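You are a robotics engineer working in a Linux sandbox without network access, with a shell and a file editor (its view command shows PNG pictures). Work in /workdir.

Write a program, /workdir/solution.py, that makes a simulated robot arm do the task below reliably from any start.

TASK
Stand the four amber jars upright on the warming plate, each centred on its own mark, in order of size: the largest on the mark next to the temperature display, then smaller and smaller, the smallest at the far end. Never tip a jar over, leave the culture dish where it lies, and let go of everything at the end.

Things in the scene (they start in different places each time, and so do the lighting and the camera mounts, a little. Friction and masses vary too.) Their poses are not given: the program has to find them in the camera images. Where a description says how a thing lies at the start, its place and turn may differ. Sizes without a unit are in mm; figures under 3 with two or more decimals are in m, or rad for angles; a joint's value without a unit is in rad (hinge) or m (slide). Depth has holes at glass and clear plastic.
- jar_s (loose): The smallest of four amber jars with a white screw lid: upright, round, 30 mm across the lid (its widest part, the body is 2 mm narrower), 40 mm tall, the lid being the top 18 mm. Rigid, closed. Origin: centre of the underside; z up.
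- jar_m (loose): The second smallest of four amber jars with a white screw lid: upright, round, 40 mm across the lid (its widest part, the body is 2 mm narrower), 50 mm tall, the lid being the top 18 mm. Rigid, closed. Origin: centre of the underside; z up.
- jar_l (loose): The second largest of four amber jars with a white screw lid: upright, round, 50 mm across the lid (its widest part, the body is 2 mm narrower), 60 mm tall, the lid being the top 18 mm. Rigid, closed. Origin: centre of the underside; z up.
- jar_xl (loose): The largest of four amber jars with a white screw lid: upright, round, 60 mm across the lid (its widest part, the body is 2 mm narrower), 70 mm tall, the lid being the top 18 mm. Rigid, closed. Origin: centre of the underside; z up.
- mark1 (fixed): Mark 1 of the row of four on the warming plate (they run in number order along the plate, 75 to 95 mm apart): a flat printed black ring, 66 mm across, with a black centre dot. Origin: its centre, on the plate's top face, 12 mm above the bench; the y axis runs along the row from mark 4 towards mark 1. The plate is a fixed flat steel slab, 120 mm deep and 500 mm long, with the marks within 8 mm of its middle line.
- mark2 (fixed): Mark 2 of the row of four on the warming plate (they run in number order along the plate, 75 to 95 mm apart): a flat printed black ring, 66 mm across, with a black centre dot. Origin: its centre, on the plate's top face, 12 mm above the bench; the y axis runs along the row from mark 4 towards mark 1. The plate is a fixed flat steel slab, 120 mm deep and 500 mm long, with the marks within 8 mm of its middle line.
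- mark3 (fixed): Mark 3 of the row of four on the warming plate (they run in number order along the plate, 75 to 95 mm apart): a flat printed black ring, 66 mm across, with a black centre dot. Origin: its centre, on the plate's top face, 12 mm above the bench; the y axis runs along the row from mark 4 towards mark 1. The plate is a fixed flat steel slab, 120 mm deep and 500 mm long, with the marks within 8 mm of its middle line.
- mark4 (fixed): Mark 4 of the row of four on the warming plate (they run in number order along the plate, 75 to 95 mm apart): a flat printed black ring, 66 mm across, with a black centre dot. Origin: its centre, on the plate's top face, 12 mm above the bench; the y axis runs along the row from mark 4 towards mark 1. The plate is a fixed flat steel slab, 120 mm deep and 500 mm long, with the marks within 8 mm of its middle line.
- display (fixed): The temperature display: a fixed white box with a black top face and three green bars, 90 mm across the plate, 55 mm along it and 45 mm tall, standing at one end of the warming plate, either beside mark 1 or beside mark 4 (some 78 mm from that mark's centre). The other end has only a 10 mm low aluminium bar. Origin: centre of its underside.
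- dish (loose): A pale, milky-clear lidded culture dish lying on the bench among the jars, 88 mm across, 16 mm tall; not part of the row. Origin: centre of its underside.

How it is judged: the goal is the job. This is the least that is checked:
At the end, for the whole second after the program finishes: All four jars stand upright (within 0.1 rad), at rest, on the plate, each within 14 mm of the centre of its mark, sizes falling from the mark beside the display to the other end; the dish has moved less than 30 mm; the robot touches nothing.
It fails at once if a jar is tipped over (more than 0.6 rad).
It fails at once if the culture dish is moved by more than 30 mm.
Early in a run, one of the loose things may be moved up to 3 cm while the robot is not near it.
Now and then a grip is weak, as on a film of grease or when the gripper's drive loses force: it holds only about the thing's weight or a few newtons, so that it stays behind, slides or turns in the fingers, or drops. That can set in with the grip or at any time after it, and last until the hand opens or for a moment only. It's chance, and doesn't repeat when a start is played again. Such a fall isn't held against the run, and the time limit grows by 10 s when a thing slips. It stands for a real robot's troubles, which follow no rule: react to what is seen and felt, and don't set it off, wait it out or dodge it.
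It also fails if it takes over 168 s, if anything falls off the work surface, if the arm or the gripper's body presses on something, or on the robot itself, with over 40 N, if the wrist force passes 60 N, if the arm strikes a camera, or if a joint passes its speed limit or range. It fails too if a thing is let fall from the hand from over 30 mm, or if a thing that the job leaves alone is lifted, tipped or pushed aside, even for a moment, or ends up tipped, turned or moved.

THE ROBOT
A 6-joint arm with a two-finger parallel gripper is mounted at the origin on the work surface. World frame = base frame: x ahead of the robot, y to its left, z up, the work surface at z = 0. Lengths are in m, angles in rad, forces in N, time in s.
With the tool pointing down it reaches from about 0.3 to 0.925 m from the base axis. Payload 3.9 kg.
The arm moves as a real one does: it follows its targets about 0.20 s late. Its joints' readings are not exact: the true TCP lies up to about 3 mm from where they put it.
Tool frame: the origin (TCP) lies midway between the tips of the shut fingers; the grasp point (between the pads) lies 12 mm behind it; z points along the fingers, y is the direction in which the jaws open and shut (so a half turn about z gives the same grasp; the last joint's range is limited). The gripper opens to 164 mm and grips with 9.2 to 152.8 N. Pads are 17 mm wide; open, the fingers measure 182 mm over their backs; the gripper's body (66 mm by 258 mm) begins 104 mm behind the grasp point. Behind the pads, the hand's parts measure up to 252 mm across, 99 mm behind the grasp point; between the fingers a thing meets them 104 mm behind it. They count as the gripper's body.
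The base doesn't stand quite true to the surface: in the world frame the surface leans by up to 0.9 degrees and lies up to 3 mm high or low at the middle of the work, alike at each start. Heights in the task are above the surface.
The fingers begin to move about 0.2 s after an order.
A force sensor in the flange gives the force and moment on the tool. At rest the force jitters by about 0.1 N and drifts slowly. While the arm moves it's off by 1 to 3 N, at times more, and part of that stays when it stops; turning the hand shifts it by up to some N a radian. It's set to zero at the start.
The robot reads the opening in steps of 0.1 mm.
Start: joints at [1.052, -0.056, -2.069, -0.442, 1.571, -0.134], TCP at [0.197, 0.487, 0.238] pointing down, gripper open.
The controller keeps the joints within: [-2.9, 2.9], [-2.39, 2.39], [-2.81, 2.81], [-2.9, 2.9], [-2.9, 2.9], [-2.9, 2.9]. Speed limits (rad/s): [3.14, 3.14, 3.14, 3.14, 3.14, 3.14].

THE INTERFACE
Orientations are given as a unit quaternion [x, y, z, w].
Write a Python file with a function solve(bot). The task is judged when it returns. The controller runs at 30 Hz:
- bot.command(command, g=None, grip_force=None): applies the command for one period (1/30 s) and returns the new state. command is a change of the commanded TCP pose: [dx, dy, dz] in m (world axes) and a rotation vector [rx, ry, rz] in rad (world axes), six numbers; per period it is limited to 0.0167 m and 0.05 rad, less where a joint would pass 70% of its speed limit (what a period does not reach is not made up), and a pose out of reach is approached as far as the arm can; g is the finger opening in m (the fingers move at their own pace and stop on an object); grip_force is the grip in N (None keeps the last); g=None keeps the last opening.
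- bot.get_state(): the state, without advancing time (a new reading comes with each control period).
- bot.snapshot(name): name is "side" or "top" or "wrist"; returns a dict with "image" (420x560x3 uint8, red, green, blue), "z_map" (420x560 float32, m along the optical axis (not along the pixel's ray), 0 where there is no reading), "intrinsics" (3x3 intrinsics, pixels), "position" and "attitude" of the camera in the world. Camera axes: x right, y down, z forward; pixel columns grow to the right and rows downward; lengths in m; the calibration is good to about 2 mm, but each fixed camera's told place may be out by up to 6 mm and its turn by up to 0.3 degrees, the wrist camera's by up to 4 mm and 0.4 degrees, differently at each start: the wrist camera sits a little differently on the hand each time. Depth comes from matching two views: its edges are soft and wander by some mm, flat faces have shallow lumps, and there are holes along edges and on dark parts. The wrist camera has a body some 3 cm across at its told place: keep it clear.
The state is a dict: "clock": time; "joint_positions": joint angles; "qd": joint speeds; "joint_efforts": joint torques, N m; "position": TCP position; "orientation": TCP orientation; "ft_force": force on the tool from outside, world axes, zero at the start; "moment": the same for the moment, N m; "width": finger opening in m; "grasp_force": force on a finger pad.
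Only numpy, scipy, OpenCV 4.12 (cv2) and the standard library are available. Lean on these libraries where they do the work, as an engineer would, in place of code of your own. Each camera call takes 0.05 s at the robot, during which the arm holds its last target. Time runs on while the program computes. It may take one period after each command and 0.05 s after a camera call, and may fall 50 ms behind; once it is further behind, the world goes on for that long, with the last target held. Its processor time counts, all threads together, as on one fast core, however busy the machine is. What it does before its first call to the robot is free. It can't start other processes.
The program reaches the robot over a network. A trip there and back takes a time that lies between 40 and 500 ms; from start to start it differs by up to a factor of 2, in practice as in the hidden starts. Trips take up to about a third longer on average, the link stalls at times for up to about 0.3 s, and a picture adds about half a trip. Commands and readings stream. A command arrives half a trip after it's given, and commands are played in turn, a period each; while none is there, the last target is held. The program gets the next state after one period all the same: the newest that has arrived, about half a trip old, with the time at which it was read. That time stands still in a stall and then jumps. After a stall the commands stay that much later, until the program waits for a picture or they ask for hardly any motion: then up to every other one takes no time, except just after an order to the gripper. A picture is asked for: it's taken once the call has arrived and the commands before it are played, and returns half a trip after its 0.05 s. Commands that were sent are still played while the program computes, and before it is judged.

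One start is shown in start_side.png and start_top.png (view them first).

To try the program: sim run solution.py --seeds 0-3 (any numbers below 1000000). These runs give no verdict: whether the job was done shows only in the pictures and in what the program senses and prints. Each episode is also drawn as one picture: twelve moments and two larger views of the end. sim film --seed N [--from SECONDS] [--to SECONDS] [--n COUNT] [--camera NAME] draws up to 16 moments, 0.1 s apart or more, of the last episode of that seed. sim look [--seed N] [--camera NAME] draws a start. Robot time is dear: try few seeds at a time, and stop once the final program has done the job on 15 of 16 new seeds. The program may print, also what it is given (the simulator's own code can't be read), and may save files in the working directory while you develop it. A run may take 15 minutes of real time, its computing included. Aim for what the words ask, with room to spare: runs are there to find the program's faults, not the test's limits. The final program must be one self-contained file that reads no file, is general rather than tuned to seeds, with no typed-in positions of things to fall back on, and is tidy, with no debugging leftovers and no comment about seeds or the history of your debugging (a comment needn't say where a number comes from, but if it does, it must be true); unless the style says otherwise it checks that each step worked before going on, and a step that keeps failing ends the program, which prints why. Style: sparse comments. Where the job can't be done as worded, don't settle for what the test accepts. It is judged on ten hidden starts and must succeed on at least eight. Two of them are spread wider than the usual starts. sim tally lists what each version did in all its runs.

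View /workdir/start_side.png

View /workdir/start_top.png

```bash
cd /workdir; ls -la; sim --help; sim run --help; sim look --help; sim film --help; python3 -c "import sys,numpy,scipy,cv2;print(sys.version,numpy.__version__,scipy.__version__)"; nproc
```

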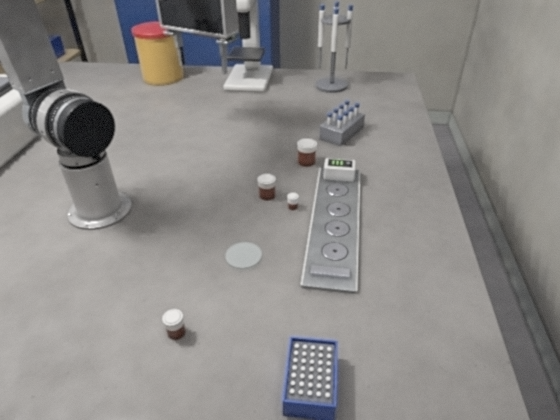

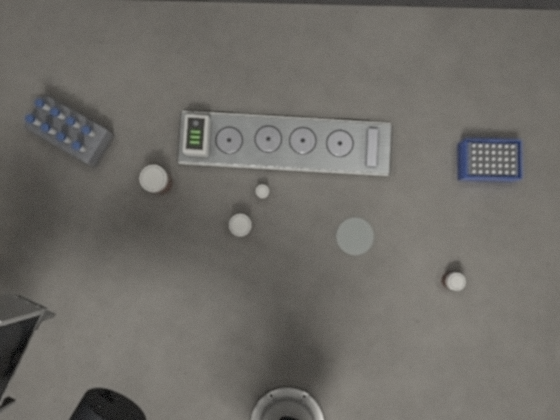

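```text
total 572
drwxr-xr-x  3 agent agent   4096 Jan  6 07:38 .
drwxr-xr-x 23 root  root    4096 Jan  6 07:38 ..
drwxr-xr-x  2 agent agent   4096 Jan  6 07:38 pics
-rw-r--r--  1 agent agent 289608 Jan  1  1970 start_side.png
-rw-r--r--  1 agent agent 279556 Jan  1  1970 start_top.png
usage: sim [-h] {run,look,film,tally} ...

positional arguments:
  {run,look,film,tally}

options:
  -h, --help            show this help message and exit
usage: sim run [-h] [--seeds SEEDS] [--film] program

positional arguments:
  program

options:
  -h, --help     show this help message and exit
  --seeds SEEDS
  --film
usage: sim look [-h] [--seed SEED] [--camera CAMERA]

options:
  -h, --help       show this help message and exit
  --seed SEED
  --camera CAMERA
usage: sim film [-h] [--seed SEED] [--from START] [--to STOP] [--n N]
                [--camera CAMERA]

options:
  -h, --help       show this help message and exit
  --seed SEED
  --from START
  --to STOP
  --n N
  --camera CAMERA
3.13.15 (main, Aug  5 2026, 12:25:43) [GCC 15.3.0] 2.3.5 1.16.1
4
```

```bash
cd /workdir; mkdir -p data; cat > grab.py <<'E'
import numpy as np, pickle, time, os
def solve(bot):
    s=bot.get_state(); print(s)
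    d={}
    for n in ("top","side","wrist"):
        d[n]=bot.snapshot(n); print(n,bot.get_state()['clock'],d[n]['position'],d[n]['attitude'],d[n]['intrinsics'].ravel())
    d['state']=s
    k=len(os.listdir('/workdir/data'))
    pickle.dump(d,open('/workdir/data/g%d_%d.pkl'%(k,os.getpid()),'wb'))
E
sim run grab.py --seeds 0-5; ls data pics; sim tally
```

```text
seed 0: ran (2.47 s)
  peaks (forces smoothed over 0.04 s; joint_speed as a share of its limit): {'wrist_N': 0.03, 'joint_speed': 0.0}
  printed:
    {'clock': 0.0, 'joint_positions': array([ 1.05179669, -0.05598383, -2.06953545, -0.44137745,  1.57079996,
           -0.13421125]), 'qd': array([ 1.01780711e-03, -5.83709452e-04, -1.56178548e-03, -1.06526215e-03,
           -1.63481992e-03, -2.09116363e-05]), 'joint_efforts': array([-9.04708216e-02, -2.64988915e+01,  2.95780134e+01, -7.80098050e+00,
           -1.58596408e-03,  1.33782612e-03]), 'position': array([0.19687567, 0.48624122, 0.23789517]), 'orientation': array([ 8.29265445e-01,  5.58854495e-01, -6.18479851e-04,  3.03470435e-04]), 'ft_force': array([0., 0., 0.]), 'moment': array([-3.41937220e-05, -4.81116592e-04,  2.91032430e-04]), 'grasp_force': 0.0, 'width': 0.164008}
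    top 0.2667 [0.42307805 0.01510495 1.19774739] [-0.70413413  0.70916756 -0.02737208  0.02296254] [504.21393415   0.         280.73701101   0.         504.21393415
     212.7172215    0.           0.           1.        ]
    side 0.675 [ 0.64550218 -0.8964001   0.71527239] [ 0.88945762  0.06960091 -0.0334579  -0.45044581] [435.684946     0.         282.16358775   0.         435.684946
     210.29539635   0.           0.           1.        ]
    wrist 1.0333 [0.23035304 0.55822438 0.47247245] [ 0.9749429  -0.19027535 -0.02179026  0.11316719] [342.77066975   0.         277.6879665    0.         342.77066975
     214.07395973   0.           0.           1.        ]
seed 1: ran (2.01 s)
  peaks (forces smoothed over 0.04 s; joint_speed as a share of its limit): {'wrist_N': 0.03, 'joint_speed': 0.0}
  printed:
    {'clock': 0.0, 'joint_positions': array([ 1.05180191, -0.05597905, -2.06954273, -0.44138265,  1.57080143,
           -0.13419743]), 'qd': array([-0.00040053,  0.00041612, -0.00125928, -0.000297  ,  0.00231197,
            0.0017687 ]), 'joint_efforts': array([-8.97239496e-02, -2.65034078e+01,  2.95797181e+01, -7.80046902e+00,
            2.21992949e-03,  3.16745829e-03]), 'position': array([0.19687179, 0.48624081, 0.23788987]), 'orientation': array([ 8.29267844e-01,  5.58850931e-01, -6.21884167e-04,  3.04336532e-04]), 'ft_force': array([0., 0., 0.]), 'moment': array([0.00557641, 0.0037174 , 0.00210125]), 'grasp_force': 0.0, 'width': 0.164008}
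    top 0.175 [0.40566007 0.02575973 1.21883833] [-0.69940071  0.71358482 -0.02939165  0.02777578] [504.21393415   0.         280.73701101   0.         504.21393415
     212.7172215    0.           0.           1.        ]
    side 0.3917 [ 0.645129   -0.88201504  0.7296364 ] [ 0.89353224  0.05347288 -0.04188547 -0.4438315 ] [435.684946     0.         282.16358775   0.         435.684946
     210.29539635   0.           0.           1.        ]
    wrist 0.6167 [0.2303569  0.55822245 0.47246547] [ 0.9749429  -0.19027534 -0.02179034  0.11316723] [342.77066975   0.         277.6879665    0.         342.77066975
     214.07395973   0.           0.           1.        ]
seed 2: ran (2.23 s)
  peaks (forces smoothed over 0.04 s; joint_speed as a share of its limit): {'wrist_N': 0.03, 'joint_speed': 0.0}
  printed:
    {'clock': 0.0, 'joint_positions': array([ 1.05180894, -0.05597887, -2.06953937, -0.44137794,  1.57079575,
           -0.13419324]), 'qd': array([-0.0006563 , -0.00086444,  0.00179646,  0.00052838,  0.00131815,
           -0.00152905]), 'joint_efforts': array([-9.04584489e-02, -2.65064437e+01,  2.95778788e+01, -7.80104916e+00,
           -1.27344916e-03, -2.52075178e-03]), 'position': array([0.19686992, 0.48624141, 0.23789056]), 'orientation': array([ 8.29267049e-01,  5.58852110e-01, -6.21310652e-04,  3.07226541e-04]), 'ft_force': array([0., 0., 0.]), 'moment': array([-8.56042952e-05,  8.10131250e-04,  6.10914671e-04]), 'grasp_force': 0.0, 'width': 0.164008}
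    top 0.2667 [0.41711141 0.04273553 1.22403374] [ 0.71208768 -0.70090781  0.03710745 -0.01680508] [504.21393415   0.         280.73701101   0.         504.21393415
     212.7172215    0.           0.           1.        ]
    side 0.5583 [ 0.64149334 -0.87799891  0.75139293] [ 0.89874969  0.06741937 -0.02822723 -0.43232725] [435.684946     0.         282.16358775   0.         435.684946
     210.29539635   0.           0.           1.        ]
    wrist 0.8417 [0.23036654 0.55822989 0.47245852] [ 0.97494288 -0.19027556 -0.02179003  0.11316706] [342.77066975   0.         277.6879665    0.         342.77066975
     214.07395973   0.           0.           1.        ]
seed 3: ran (2.02 s)
  peaks (forces smoothed over 0.04 s; joint_speed as a share of its limit): {'wrist_N': 0.03, 'joint_speed': 0.0}
  printed:
    {'clock': 0.0, 'joint_positions': array([ 1.05180388, -0.05597981, -2.06954459, -0.44137853,  1.57080846,
           -0.13420019]), 'qd': array([-0.00099408,  0.00107934,  0.00071663,  0.00093666, -0.00032981,
           -0.00104739]), 'joint_efforts': array([-9.33410709e-02, -2.65115444e+01,  2.95771029e+01, -7.79718518e+00,
            3.51798809e-04, -5.33736263e-04]), 'position': array([0.19686793, 0.48624045, 0.23788834]), 'orientation': array([ 8.29266526e-01,  5.58852884e-01, -6.25778636e-04,  3.02339724e-04]), 'ft_force': array([0., 0., 0.]), 'moment': array([-0.00439   ,  0.0006876 ,  0.00334661]), 'grasp_force': 0.0, 'width': 0.164008}
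    top 0.1833 [0.43014496 0.02594085 1.22495516] [ 0.71508822 -0.69864042  0.01454569 -0.01840691] [504.21393415   0.         280.73701101   0.         504.21393415
     212.7172215    0.           0.           1.        ]
    side 0.3917 [ 0.62505151 -0.87254305  0.71596031] [ 0.89184131  0.06790876 -0.03225701 -0.44605712] [435.684946     0.         282.16358775   0.         435.684946
     210.29539635   0.           0.           1.        ]
    wrist 0.65 [0.23035684 0.55822542 0.47246815] [ 0.97494288 -0.19027544 -0.02179014  0.11316728] [342.77066975   0.         277.6879665    0.         342.77066975
     214.07395973   0.           0.           1.        ]
seed 4: ran (2.22 s)
  peaks (forces smoothed over 0.04 s; joint_speed as a share of its limit): {'wrist_N': 0.03, 'joint_speed': 0.0}
  printed:
    {'clock': 0.0, 'joint_positions': array([ 1.05180314, -0.05597883, -2.06954085, -0.44137435,  1.57080252,
           -0.13420054]), 'qd': array([-2.31992454e-04,  5.40246873e-04, -9.12161304e-05, -1.12715662e-03,
           -8.71285058e-04,  4.66972826e-04]), 'joint_efforts': array([-9.10590926e-02, -2.65091160e+01,  2.95770875e+01, -7.79968334e+00,
           -4.35357772e-03, -1.92453357e-03]), 'position': array([0.19687006, 0.48623975, 0.23788894]), 'orientation': array([ 8.29266630e-01,  5.58852728e-01, -6.25103198e-04,  3.05318278e-04]), 'ft_force': array([0., 0., 0.]), 'moment': array([ 0.00077875, -0.00145653,  0.00681583]), 'grasp_force': 0.0, 'width': 0.164008}
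    top 0.225 [0.4067304  0.01267014 1.22227384] [ 0.71052757 -0.70238232  0.02579274 -0.03382864] [504.21393415   0.         280.73701101   0.         504.21393415
     212.7172215    0.           0.           1.        ]
    side 0.575 [ 0.66082305 -0.90910135  0.74421956] [ 0.88954591  0.08637253 -0.04518031 -0.44632567] [435.684946     0.         282.16358775   0.         435.684946
     210.29539635   0.           0.           1.        ]
    wrist 0.85 [0.23035563 0.55821943 0.47246523] [ 0.97494288 -0.19027556 -0.02179003  0.11316706] [342.77066975   0.         277.6879665    0.         342.77066975
     214.07395973   0.           0.           1.        ]
seed 5: ran (2.3 s)
  peaks (forces smoothed over 0.04 s; joint_speed as a share of its limit): {'wrist_N': 0.03, 'joint_speed': 0.0}
  printed:
    {'clock': 0.0, 'joint_positions': array([ 1.05180427, -0.05598436, -2.06954221, -0.4413865 ,  1.57080352,
           -0.1342071 ]), 'qd': array([ 5.49496826e-04,  2.21917771e-03, -5.07761802e-04, -2.04225839e-03,
            7.07497358e-04, -5.31599549e-05]), 'joint_efforts': array([-9.07184185e-02, -2.65154284e+01,  2.95736378e+01, -7.79809591e+00,
           -5.27796450e-03,  1.56362890e-03]), 'position': array([0.19687088, 0.48624298, 0.23789378]), 'orientation': array([ 8.29264486e-01,  5.58855920e-01, -6.18001763e-04,  3.01255076e-04]), 'ft_force': array([0., 0., 0.]), 'moment': array([-0.00655949, -0.00230704, -0.00055962]), 'grasp_force': 0.0, 'width': 0.164008}
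    top 0.4167 [0.41557584 0.03756778 1.2098124 ] [-0.70120616  0.71210143 -0.03117151  0.01580573] [504.21393415   0.         280.73701101   0.         504.21393415
     212.7172215    0.           0.           1.        ]
    side 0.6667 [ 0.62817705 -0.88530463  0.73516522] [ 0.89086944  0.0521515  -0.03995814 -0.44948327] [435.684946     0.         282.16358775   0.         435.684946
     210.29539635   0.           0.           1.        ]
    wrist 0.925 [0.23036405 0.55823126 0.47246269] [ 0.97494289 -0.19027536 -0.02179018  0.1131673 ] [342.77066975   0.         277.6879665    0.         342.77066975
     214.07395973   0.           0.           1.        ]
6 run
data:
g0_869.pkl
g1_872.pkl
g2_865.pkl
g3_866.pkl
g4_1401.pkl
g5_1398.pkl

pics:
version 1, grab.py: 6 runs, on seeds 0-5; peak wrist force 0 N, highest fall 0 mm, largest shift of a thing to be left alone 0 mm
The program as it stands hasn't run.
```

```bash
cd /workdir; cat > v.py <<'E'
import pickle,glob,cv2,numpy as np
fs=sorted(glob.glob('data/g*.pkl'))
D=[pickle.load(open(f,'rb')) for f in fs]
ims=[d['top']['image'][...,::-1] for d in D]
cv2.imwrite('a.png',np.vstack([np.hstack(ims[:3]),np.hstack(ims[3:])]))
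from scipy.spatial.transform import Rotation as R
def cloud(s):
    K=s['intrinsics'];z=s['z_map'];v,u=np.mgrid[:420,:560]
    P=np.dstack([(u-K[0,2])/K[0,0]*z,(v-K[1,2])/K[1,1]*z,z])
    return P@R.from_quat(s['attitude']).as_matrix().T+s['position']
rows=[]
for n in ('top','side','wrist'):
    r=[]
    for d in D[:3]:
        P=cloud(d[n]);h=cv2.applyColorMap(np.clip((P[...,2]+.02)/.11*255,0,255).astype(np.uint8),cv2.COLORMAP_TURBO);h[d[n]['z_map']==0]=0
        r.append(h)
    rows.append(np.hstack(r))
rows.append(np.hstack([d['wrist']['image'][...,::-1] for d in D[:3]]))
cv2.imwrite('b.png',np.vstack(rows))
s=D[0]['state'];Rt=R.from_quat(s['orientation']);w=D[0]['wrist']
print(Rt.inv().apply(w['position']-s['position']),(Rt.inv()*R.from_quat(w['attitude'])).as_matrix(),Rt.as_matrix())
E
python3 v.py
```

View /workdir/a.png

View /workdir/b.png

```text
[ 0.07896897  0.00397287 -0.23468947] [[-6.27502154e-04 -9.73750678e-01 -2.27616395e-01]
 [ 9.99999503e-01 -7.87376242e-04  6.11582953e-04]
 [-7.74749057e-04 -2.27615898e-01  9.73750688e-01]] [[ 3.75366126e-01  9.26876357e-01 -6.99947698e-04]
 [ 9.26875600e-01 -3.75366726e-01 -1.20087682e-03]
 [-1.37580141e-03 -1.97995964e-04 -9.99999034e-01]]
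```

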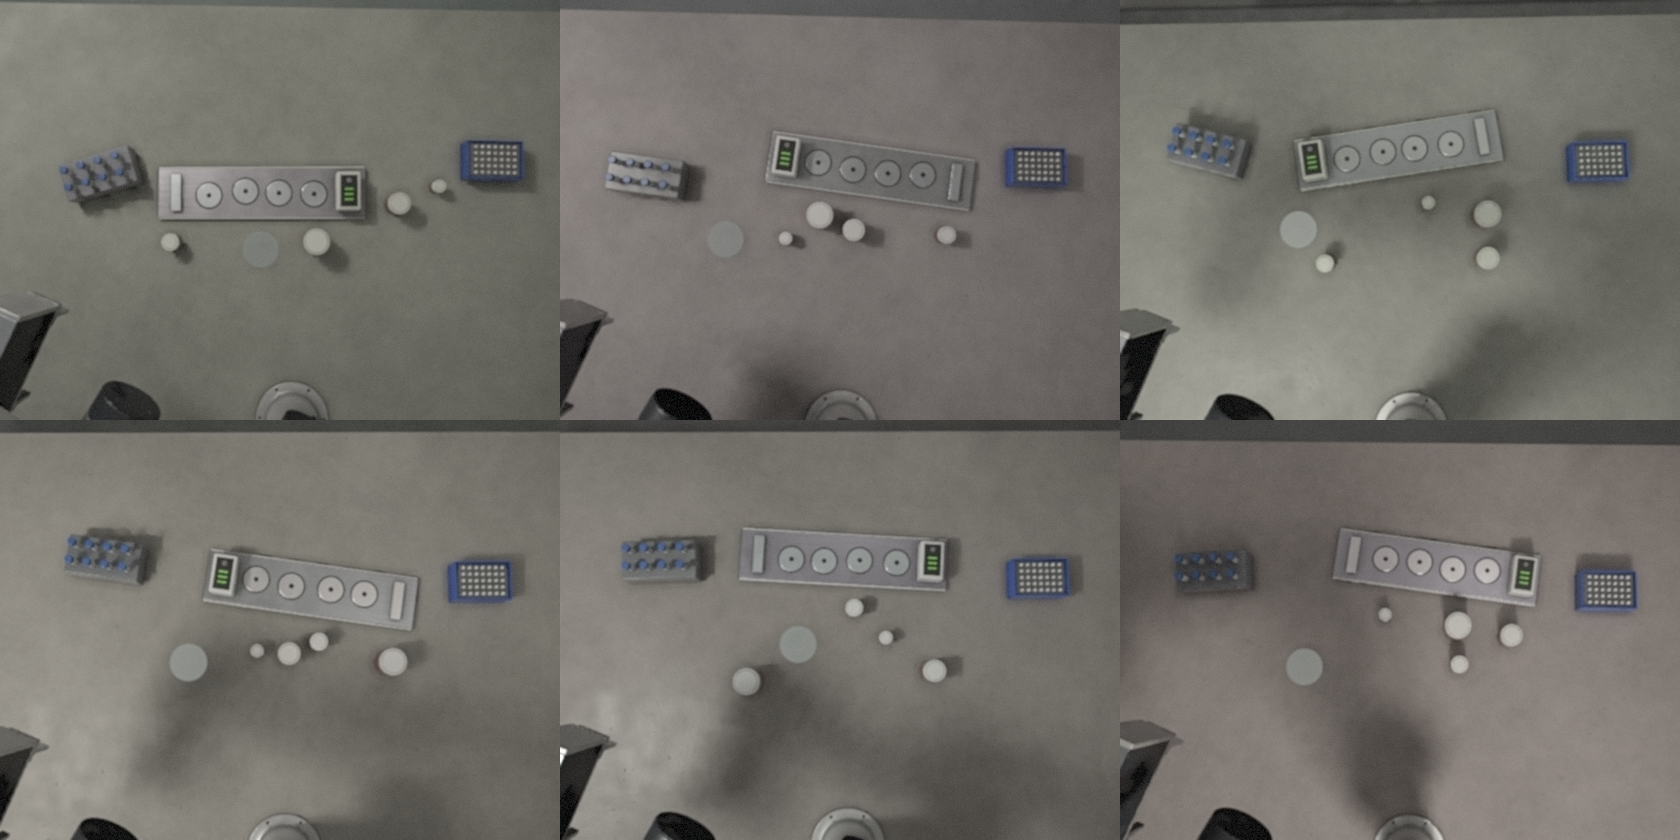

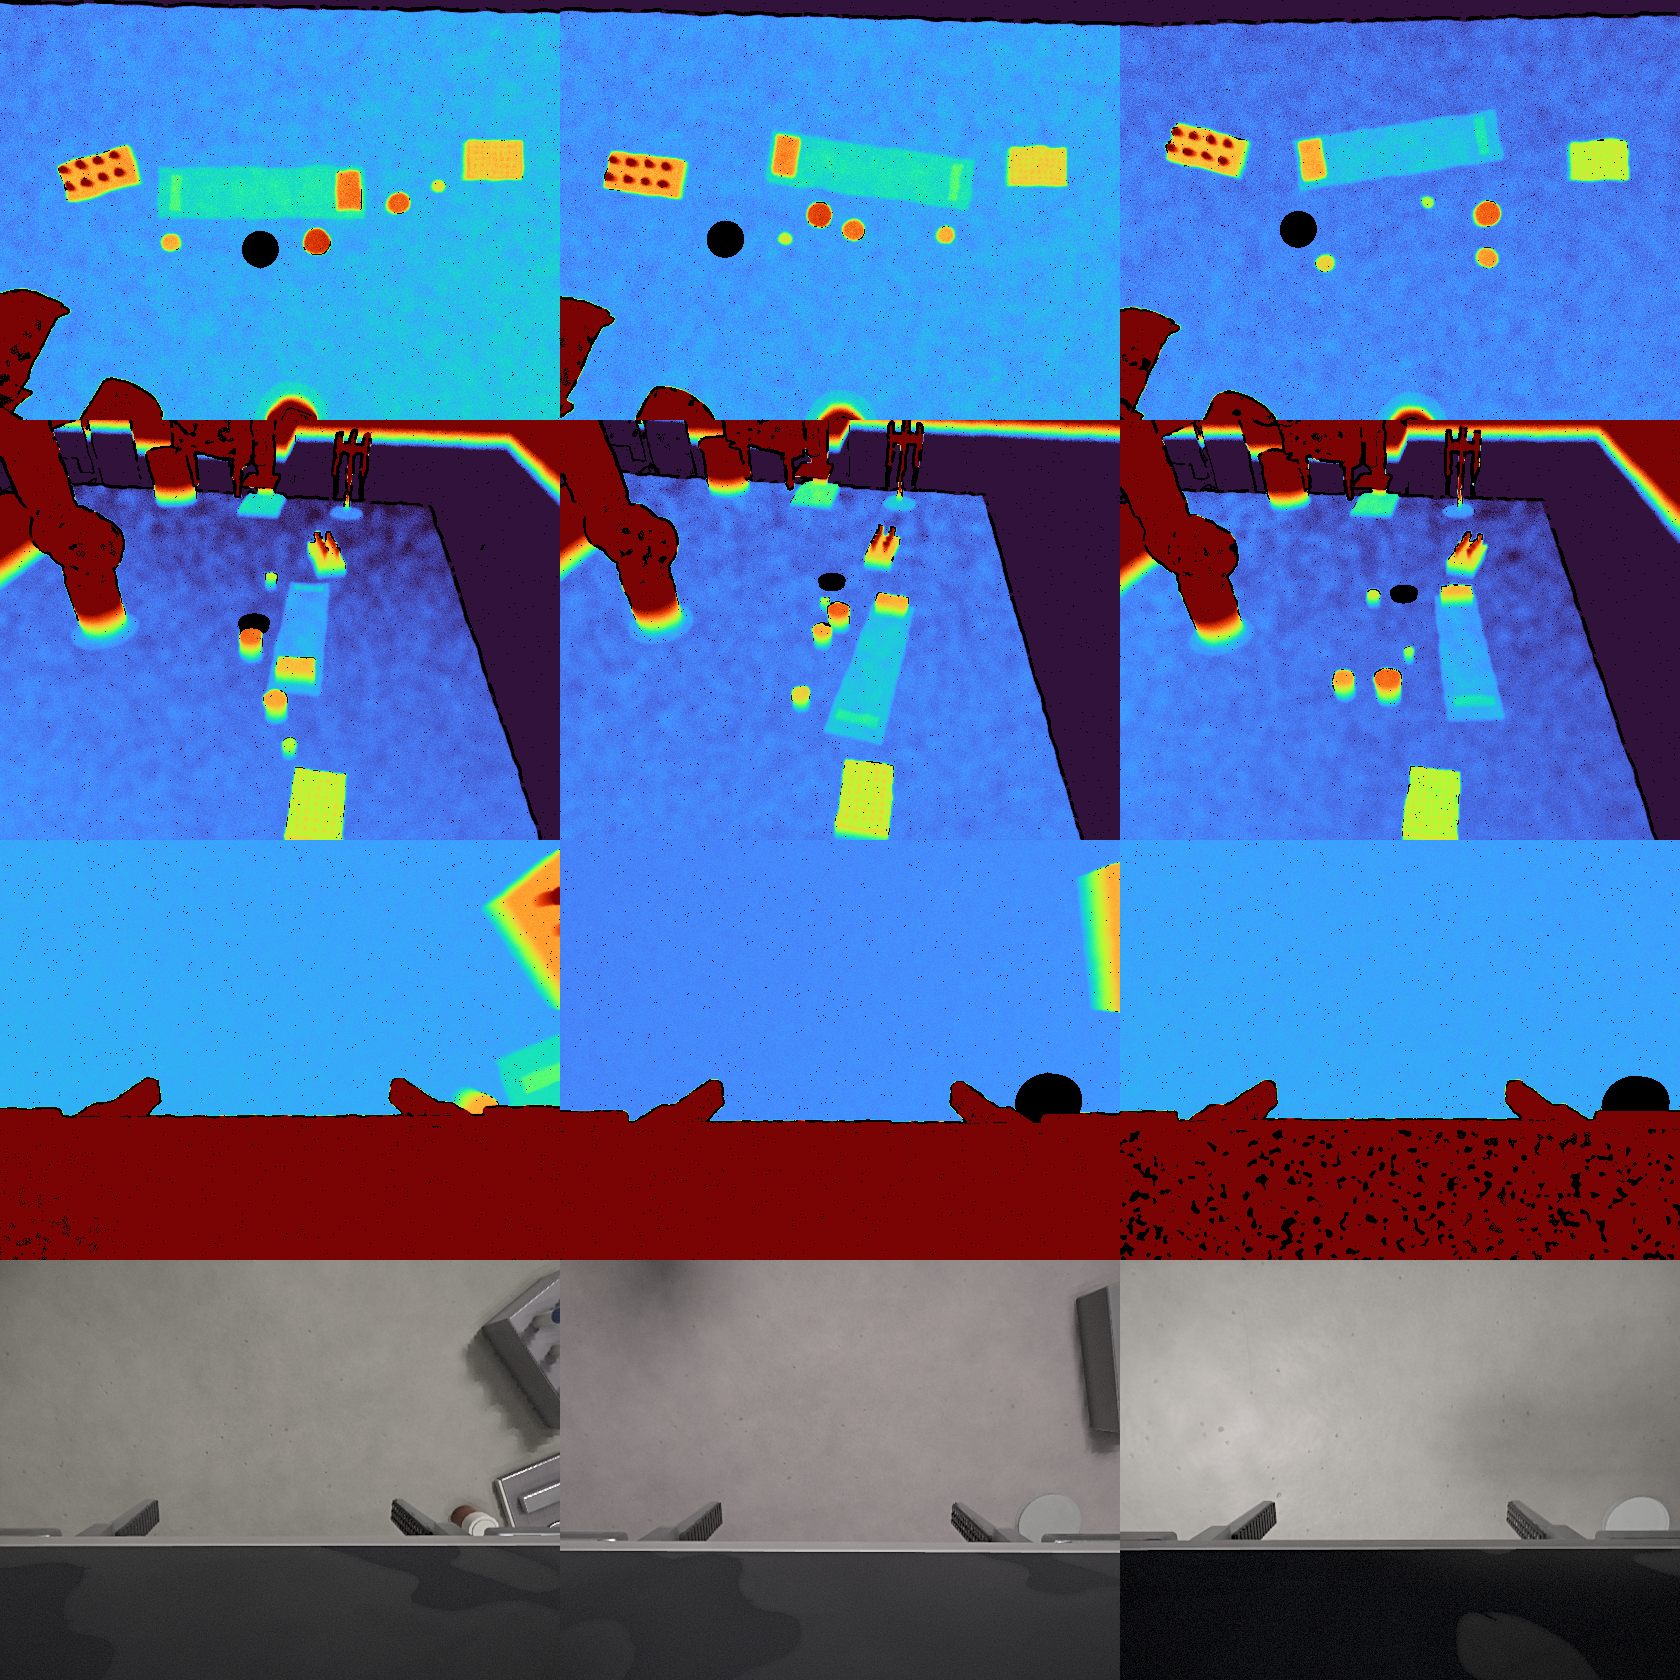

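```bash
cd /workdir; cat > p0.py <<'E'
import pickle,glob,cv2,numpy as np
from scipy.spatial.transform import Rotation as R
def cloud(s):
    K=s['intrinsics'];z=s['z_map'];v,u=np.mgrid[:420,:560]
    P=np.dstack([(u-K[0,2])/K[0,0]*z,(v-K[1,2])/K[1,1]*z,z])
    return P@R.from_quat(s['attitude']).as_matrix().T+s['position']
for f in sorted(glob.glob('data/g*.pkl')):
    s=pickle.load(open(f,'rb'))['top'];P=cloud(s);ok=s['z_map']>0
    Q=P[ok&(abs(P[...,2])<.03)][::20];A=np.c_[Q[:,:2],np.ones(len(Q))];k=np.ones(len(Q),bool)
    for t in (.01,.006,.004,.004):
        c=np.linalg.lstsq(A[k],Q[k,2],rcond=None)[0];k=abs(A@c-Q[:,2])<t
    print(f,c.round(4),np.std((A@c-Q[:,2])[k]))
    h=P[...,2]-P[...,:2]@c[:2]-c[2];h[~ok]=0;h=cv2.medianBlur(h.astype(np.float32),3)
    n,L=cv2.connectedComponents((h>.03).astype(np.uint8))
    for i in range(1,n):
        m=L==i
        if m.sum()<30: continue
        top=np.percentile(h[m],75);mm=m&(h>top-.01)&ok
        print('  ',P[mm].mean(0).round(3),'top %.4f max %.3f'%(top,h[m].max()),np.round(cv2.minAreaRect(P[mm][:,:2].astype(np.float32)*1000)[1],1))
E
python3 p0.py
cat > ex.py <<'E'
import numpy as np, pickle, os, cv2
from scipy.spatial.transform import Rotation as R
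def solve(bot):
    s=bot.get_state();cur=np.r_[s['position'],1.186];log=[];shots=[]
    def go(p,T,g=None,f=None):
        nonlocal cur
        p=np.array(p,float);n=int(T*30);a=cur.copy()
        for i in range(1,n+1):
            u=i/n;u=u*u*(3-2*u);q=a+(p-a)*u;d=q-cur;cur=q
            log.append((cur.copy(),bot.command([*d[:3],0,0,d[3]],g,f)))
    def shot():
        go(cur,.8);shots.append((bot.snapshot('wrist'),bot.snapshot('top'),bot.snapshot('side'),bot.get_state()))
    go([.55,.03,.18,np.pi/2],2.5);shot()
    go([.55,.03,.18,-np.pi/2],3.5);shot()
    go([.55,.03,.18,0],2);shot()
    go([.39,-.04,.14,0],2,g=.09);shot()
    go([.39,-.04,.10,0],1);shot()
    go(cur,2,g=0.0,f=20);shot()
    pickle.dump((log,shots),open('/workdir/data/ex.pkl','wb'))
E
sim run ex.py --seeds 0; ls pics
```

```text
data/g0_869.pkl [-0.0051 -0.007   0.0073] 0.0019897448955852742
   [ 0.621 -0.461  0.052] top 0.0452 max 0.050 [135.8  92. ]
   [0.566 0.459 0.065] top 0.0625 max 0.098 [ 89.8 168.2]
   [ 0.539 -0.122  0.063] top 0.0587 max 0.062 [87.2 53.9]
   [ 0.558 -0.335  0.045] top 0.0393 max 0.041 [24.5 24.4]
   [ 0.514 -0.237  0.066] top 0.0609 max 0.063 [42.  47.9]
   [ 0.421 -0.05   0.075] top 0.0704 max 0.074 [52.6 55.4]
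   [0.411 0.288 0.054] top 0.0527 max 0.056 [32.7 39.9]
   [0.274 0.419 0.49 ] top 0.4704 max 0.553 [159.7  56.4]
   [0.208 0.236 0.583] top 0.5775 max 0.586 [33.  78.4]
   [ 0.093 -0.006  0.255] top 0.1945 max 0.291 [65.  22.4]
data/g1_872.pkl [-0.001  -0.0035  0.0035] 0.001962363518856328
   [0.639 0.141 0.06 ] top 0.0588 max 0.062 [51.6 90.4]
   [ 0.627 -0.458  0.048] top 0.0444 max 0.048 [ 94.9 138.5]
   [0.587 0.463 0.065] top 0.0624 max 0.097 [170.   85.1]
   [0.5   0.06  0.073] top 0.0706 max 0.073 [50.8 50.6]
   [ 0.467 -0.019  0.063] top 0.0618 max 0.064 [41.8 46.6]
   [ 0.46  -0.235  0.054] top 0.0513 max 0.055 [35.1 37. ]
   [0.446 0.139 0.041] top 0.0404 max 0.043 [26.8 23.9]
   [0.293 0.419 0.458] top 0.4407 max 0.493 [97.4 40. ]
   [0.217 0.243 0.579] top 0.5745 max 0.587 [27.3 63.8]
   [0.068 0.006 0.123] top 0.0916 max 0.251 [55.5 70. ]
data/g2_865.pkl [-0.006   0.0011  0.0003] 0.0019513179978723513
   [0.658 0.477 0.063] top 0.0643 max 0.099 [167.  86.]
   [0.63  0.228 0.055] top 0.0593 max 0.064 [92.5 52.6]
   [ 0.617 -0.45   0.04 ] top 0.0450 max 0.050 [136.5  98.5]
   [ 0.526 -0.041  0.036] top 0.0407 max 0.043 [25.3 21.9]
   [ 0.494 -0.176  0.066] top 0.0704 max 0.073 [52.2 54.3]
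   [ 0.393 -0.173  0.058] top 0.0610 max 0.064 [42.8 38.1]
   [0.388 0.2   0.047] top 0.0501 max 0.052 [36.2 32.4]
   [0.28  0.426 0.466] top 0.4514 max 0.492 [103.4  40.2]
   [0.212 0.249 0.57 ] top 0.5668 max 0.585 [53.1 21.4]
   [0.17  0.467 0.403] top 0.3988 max 0.417 [ 4.  28.8]
   [0.055 0.006 0.094] top 0.0855 max 0.122 [67.9 26.4]
data/g3_866.pkl [-0.0049 -0.0025  0.0043] 0.0019284897005985902
   [0.678 0.412 0.064] top 0.0632 max 0.101 [168.5  85.8]
   [0.64  0.138 0.059] top 0.0590 max 0.062 [53.5 89.9]
   [ 0.623 -0.458  0.046] top 0.0450 max 0.050 [135.6  93.9]
   [ 0.484 -0.077  0.053] top 0.0521 max 0.054 [32.  29.9]
   [ 0.46  -0.011  0.061] top 0.0605 max 0.062 [40.1 41.7]
   [0.467 0.063 0.041] top 0.0407 max 0.043 [24.6 24.4]
   [ 0.439 -0.24   0.072] top 0.0707 max 0.073 [53.9 54.8]
   [0.291 0.419 0.433] top 0.4199 max 0.470 [90.7 33.8]
   [0.226 0.247 0.569] top 0.5624 max 0.580 [43.5 18.4]
   [ 0.062 -0.     0.084] top 0.0750 max 0.098 [61.  12.2]
   [0.123 0.515 0.259] top 0.2565 max 0.267 [11.3  6.4]
data/g4_1401.pkl [-0.0044 -0.0033  0.0013] 0.0019571129358793692
   [0.666 0.425 0.06 ] top 0.0622 max 0.100 [ 87.1 166.6]
   [ 0.657 -0.201  0.057] top 0.0591 max 0.062 [54.1 89.4]
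   [ 0.617 -0.458  0.044] top 0.0449 max 0.049 [ 95.  137.4]
   [ 0.552 -0.019  0.049] top 0.0509 max 0.053 [32.4 33.8]
   [ 0.482 -0.093  0.039] top 0.0410 max 0.043 [25.9 26.3]
   [ 0.403 -0.2    0.06 ] top 0.0610 max 0.064 [48.5 39. ]
   [0.386 0.225 0.069] top 0.0713 max 0.074 [49.6 53.8]
   [0.287 0.42  0.457] top 0.4424 max 0.490 [100.7  39.9]
   [0.215 0.244 0.57 ] top 0.5661 max 0.586 [58.  22.7]
   [0.07  0.007 0.157] top 0.1030 max 0.268 [73.6 58.7]
   [0.118 0.513 0.272] top 0.2659 max 0.302 [ 3.8 19.3]
data/g5_1398.pkl [-0.0064 -0.0042 -0.0037] 0.0019716897803643487
   [0.655 0.478 0.056] top 0.0644 max 0.099 [ 84.1 164.6]
   [ 0.644 -0.258  0.051] top 0.0588 max 0.061 [53.1 90.3]
   [ 0.614 -0.46   0.038] top 0.0446 max 0.049 [ 94.7 137.9]
   [0.551 0.065 0.031] top 0.0407 max 0.043 [31.2 24.1]
   [ 0.525 -0.104  0.063] top 0.0709 max 0.073 [54.  53.2]
   [ 0.503 -0.227  0.055] top 0.0621 max 0.065 [42.6 46.6]
   [ 0.436 -0.109  0.044] top 0.0514 max 0.055 [32.1 35.4]
   [0.28  0.424 0.462] top 0.4506 max 0.493 [117.1  47.9]
   [0.208 0.245 0.573] top 0.5758 max 0.588 [27.7 66.5]
   [0.053 0.004 0.081] top 0.0791 max 0.102 [12.3 57.6]
seed 0: ran (26.05 s, 0.06 s of it while the program computed)
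  peaks (forces smoothed over 0.04 s; joint_speed as a share of its limit): {'wrist_N': 1.31, 'joint_speed': 0.43}
seed 0 drawn, picture: /workdir/pics/film_7_0.png
1 run
film_7_0.png
```

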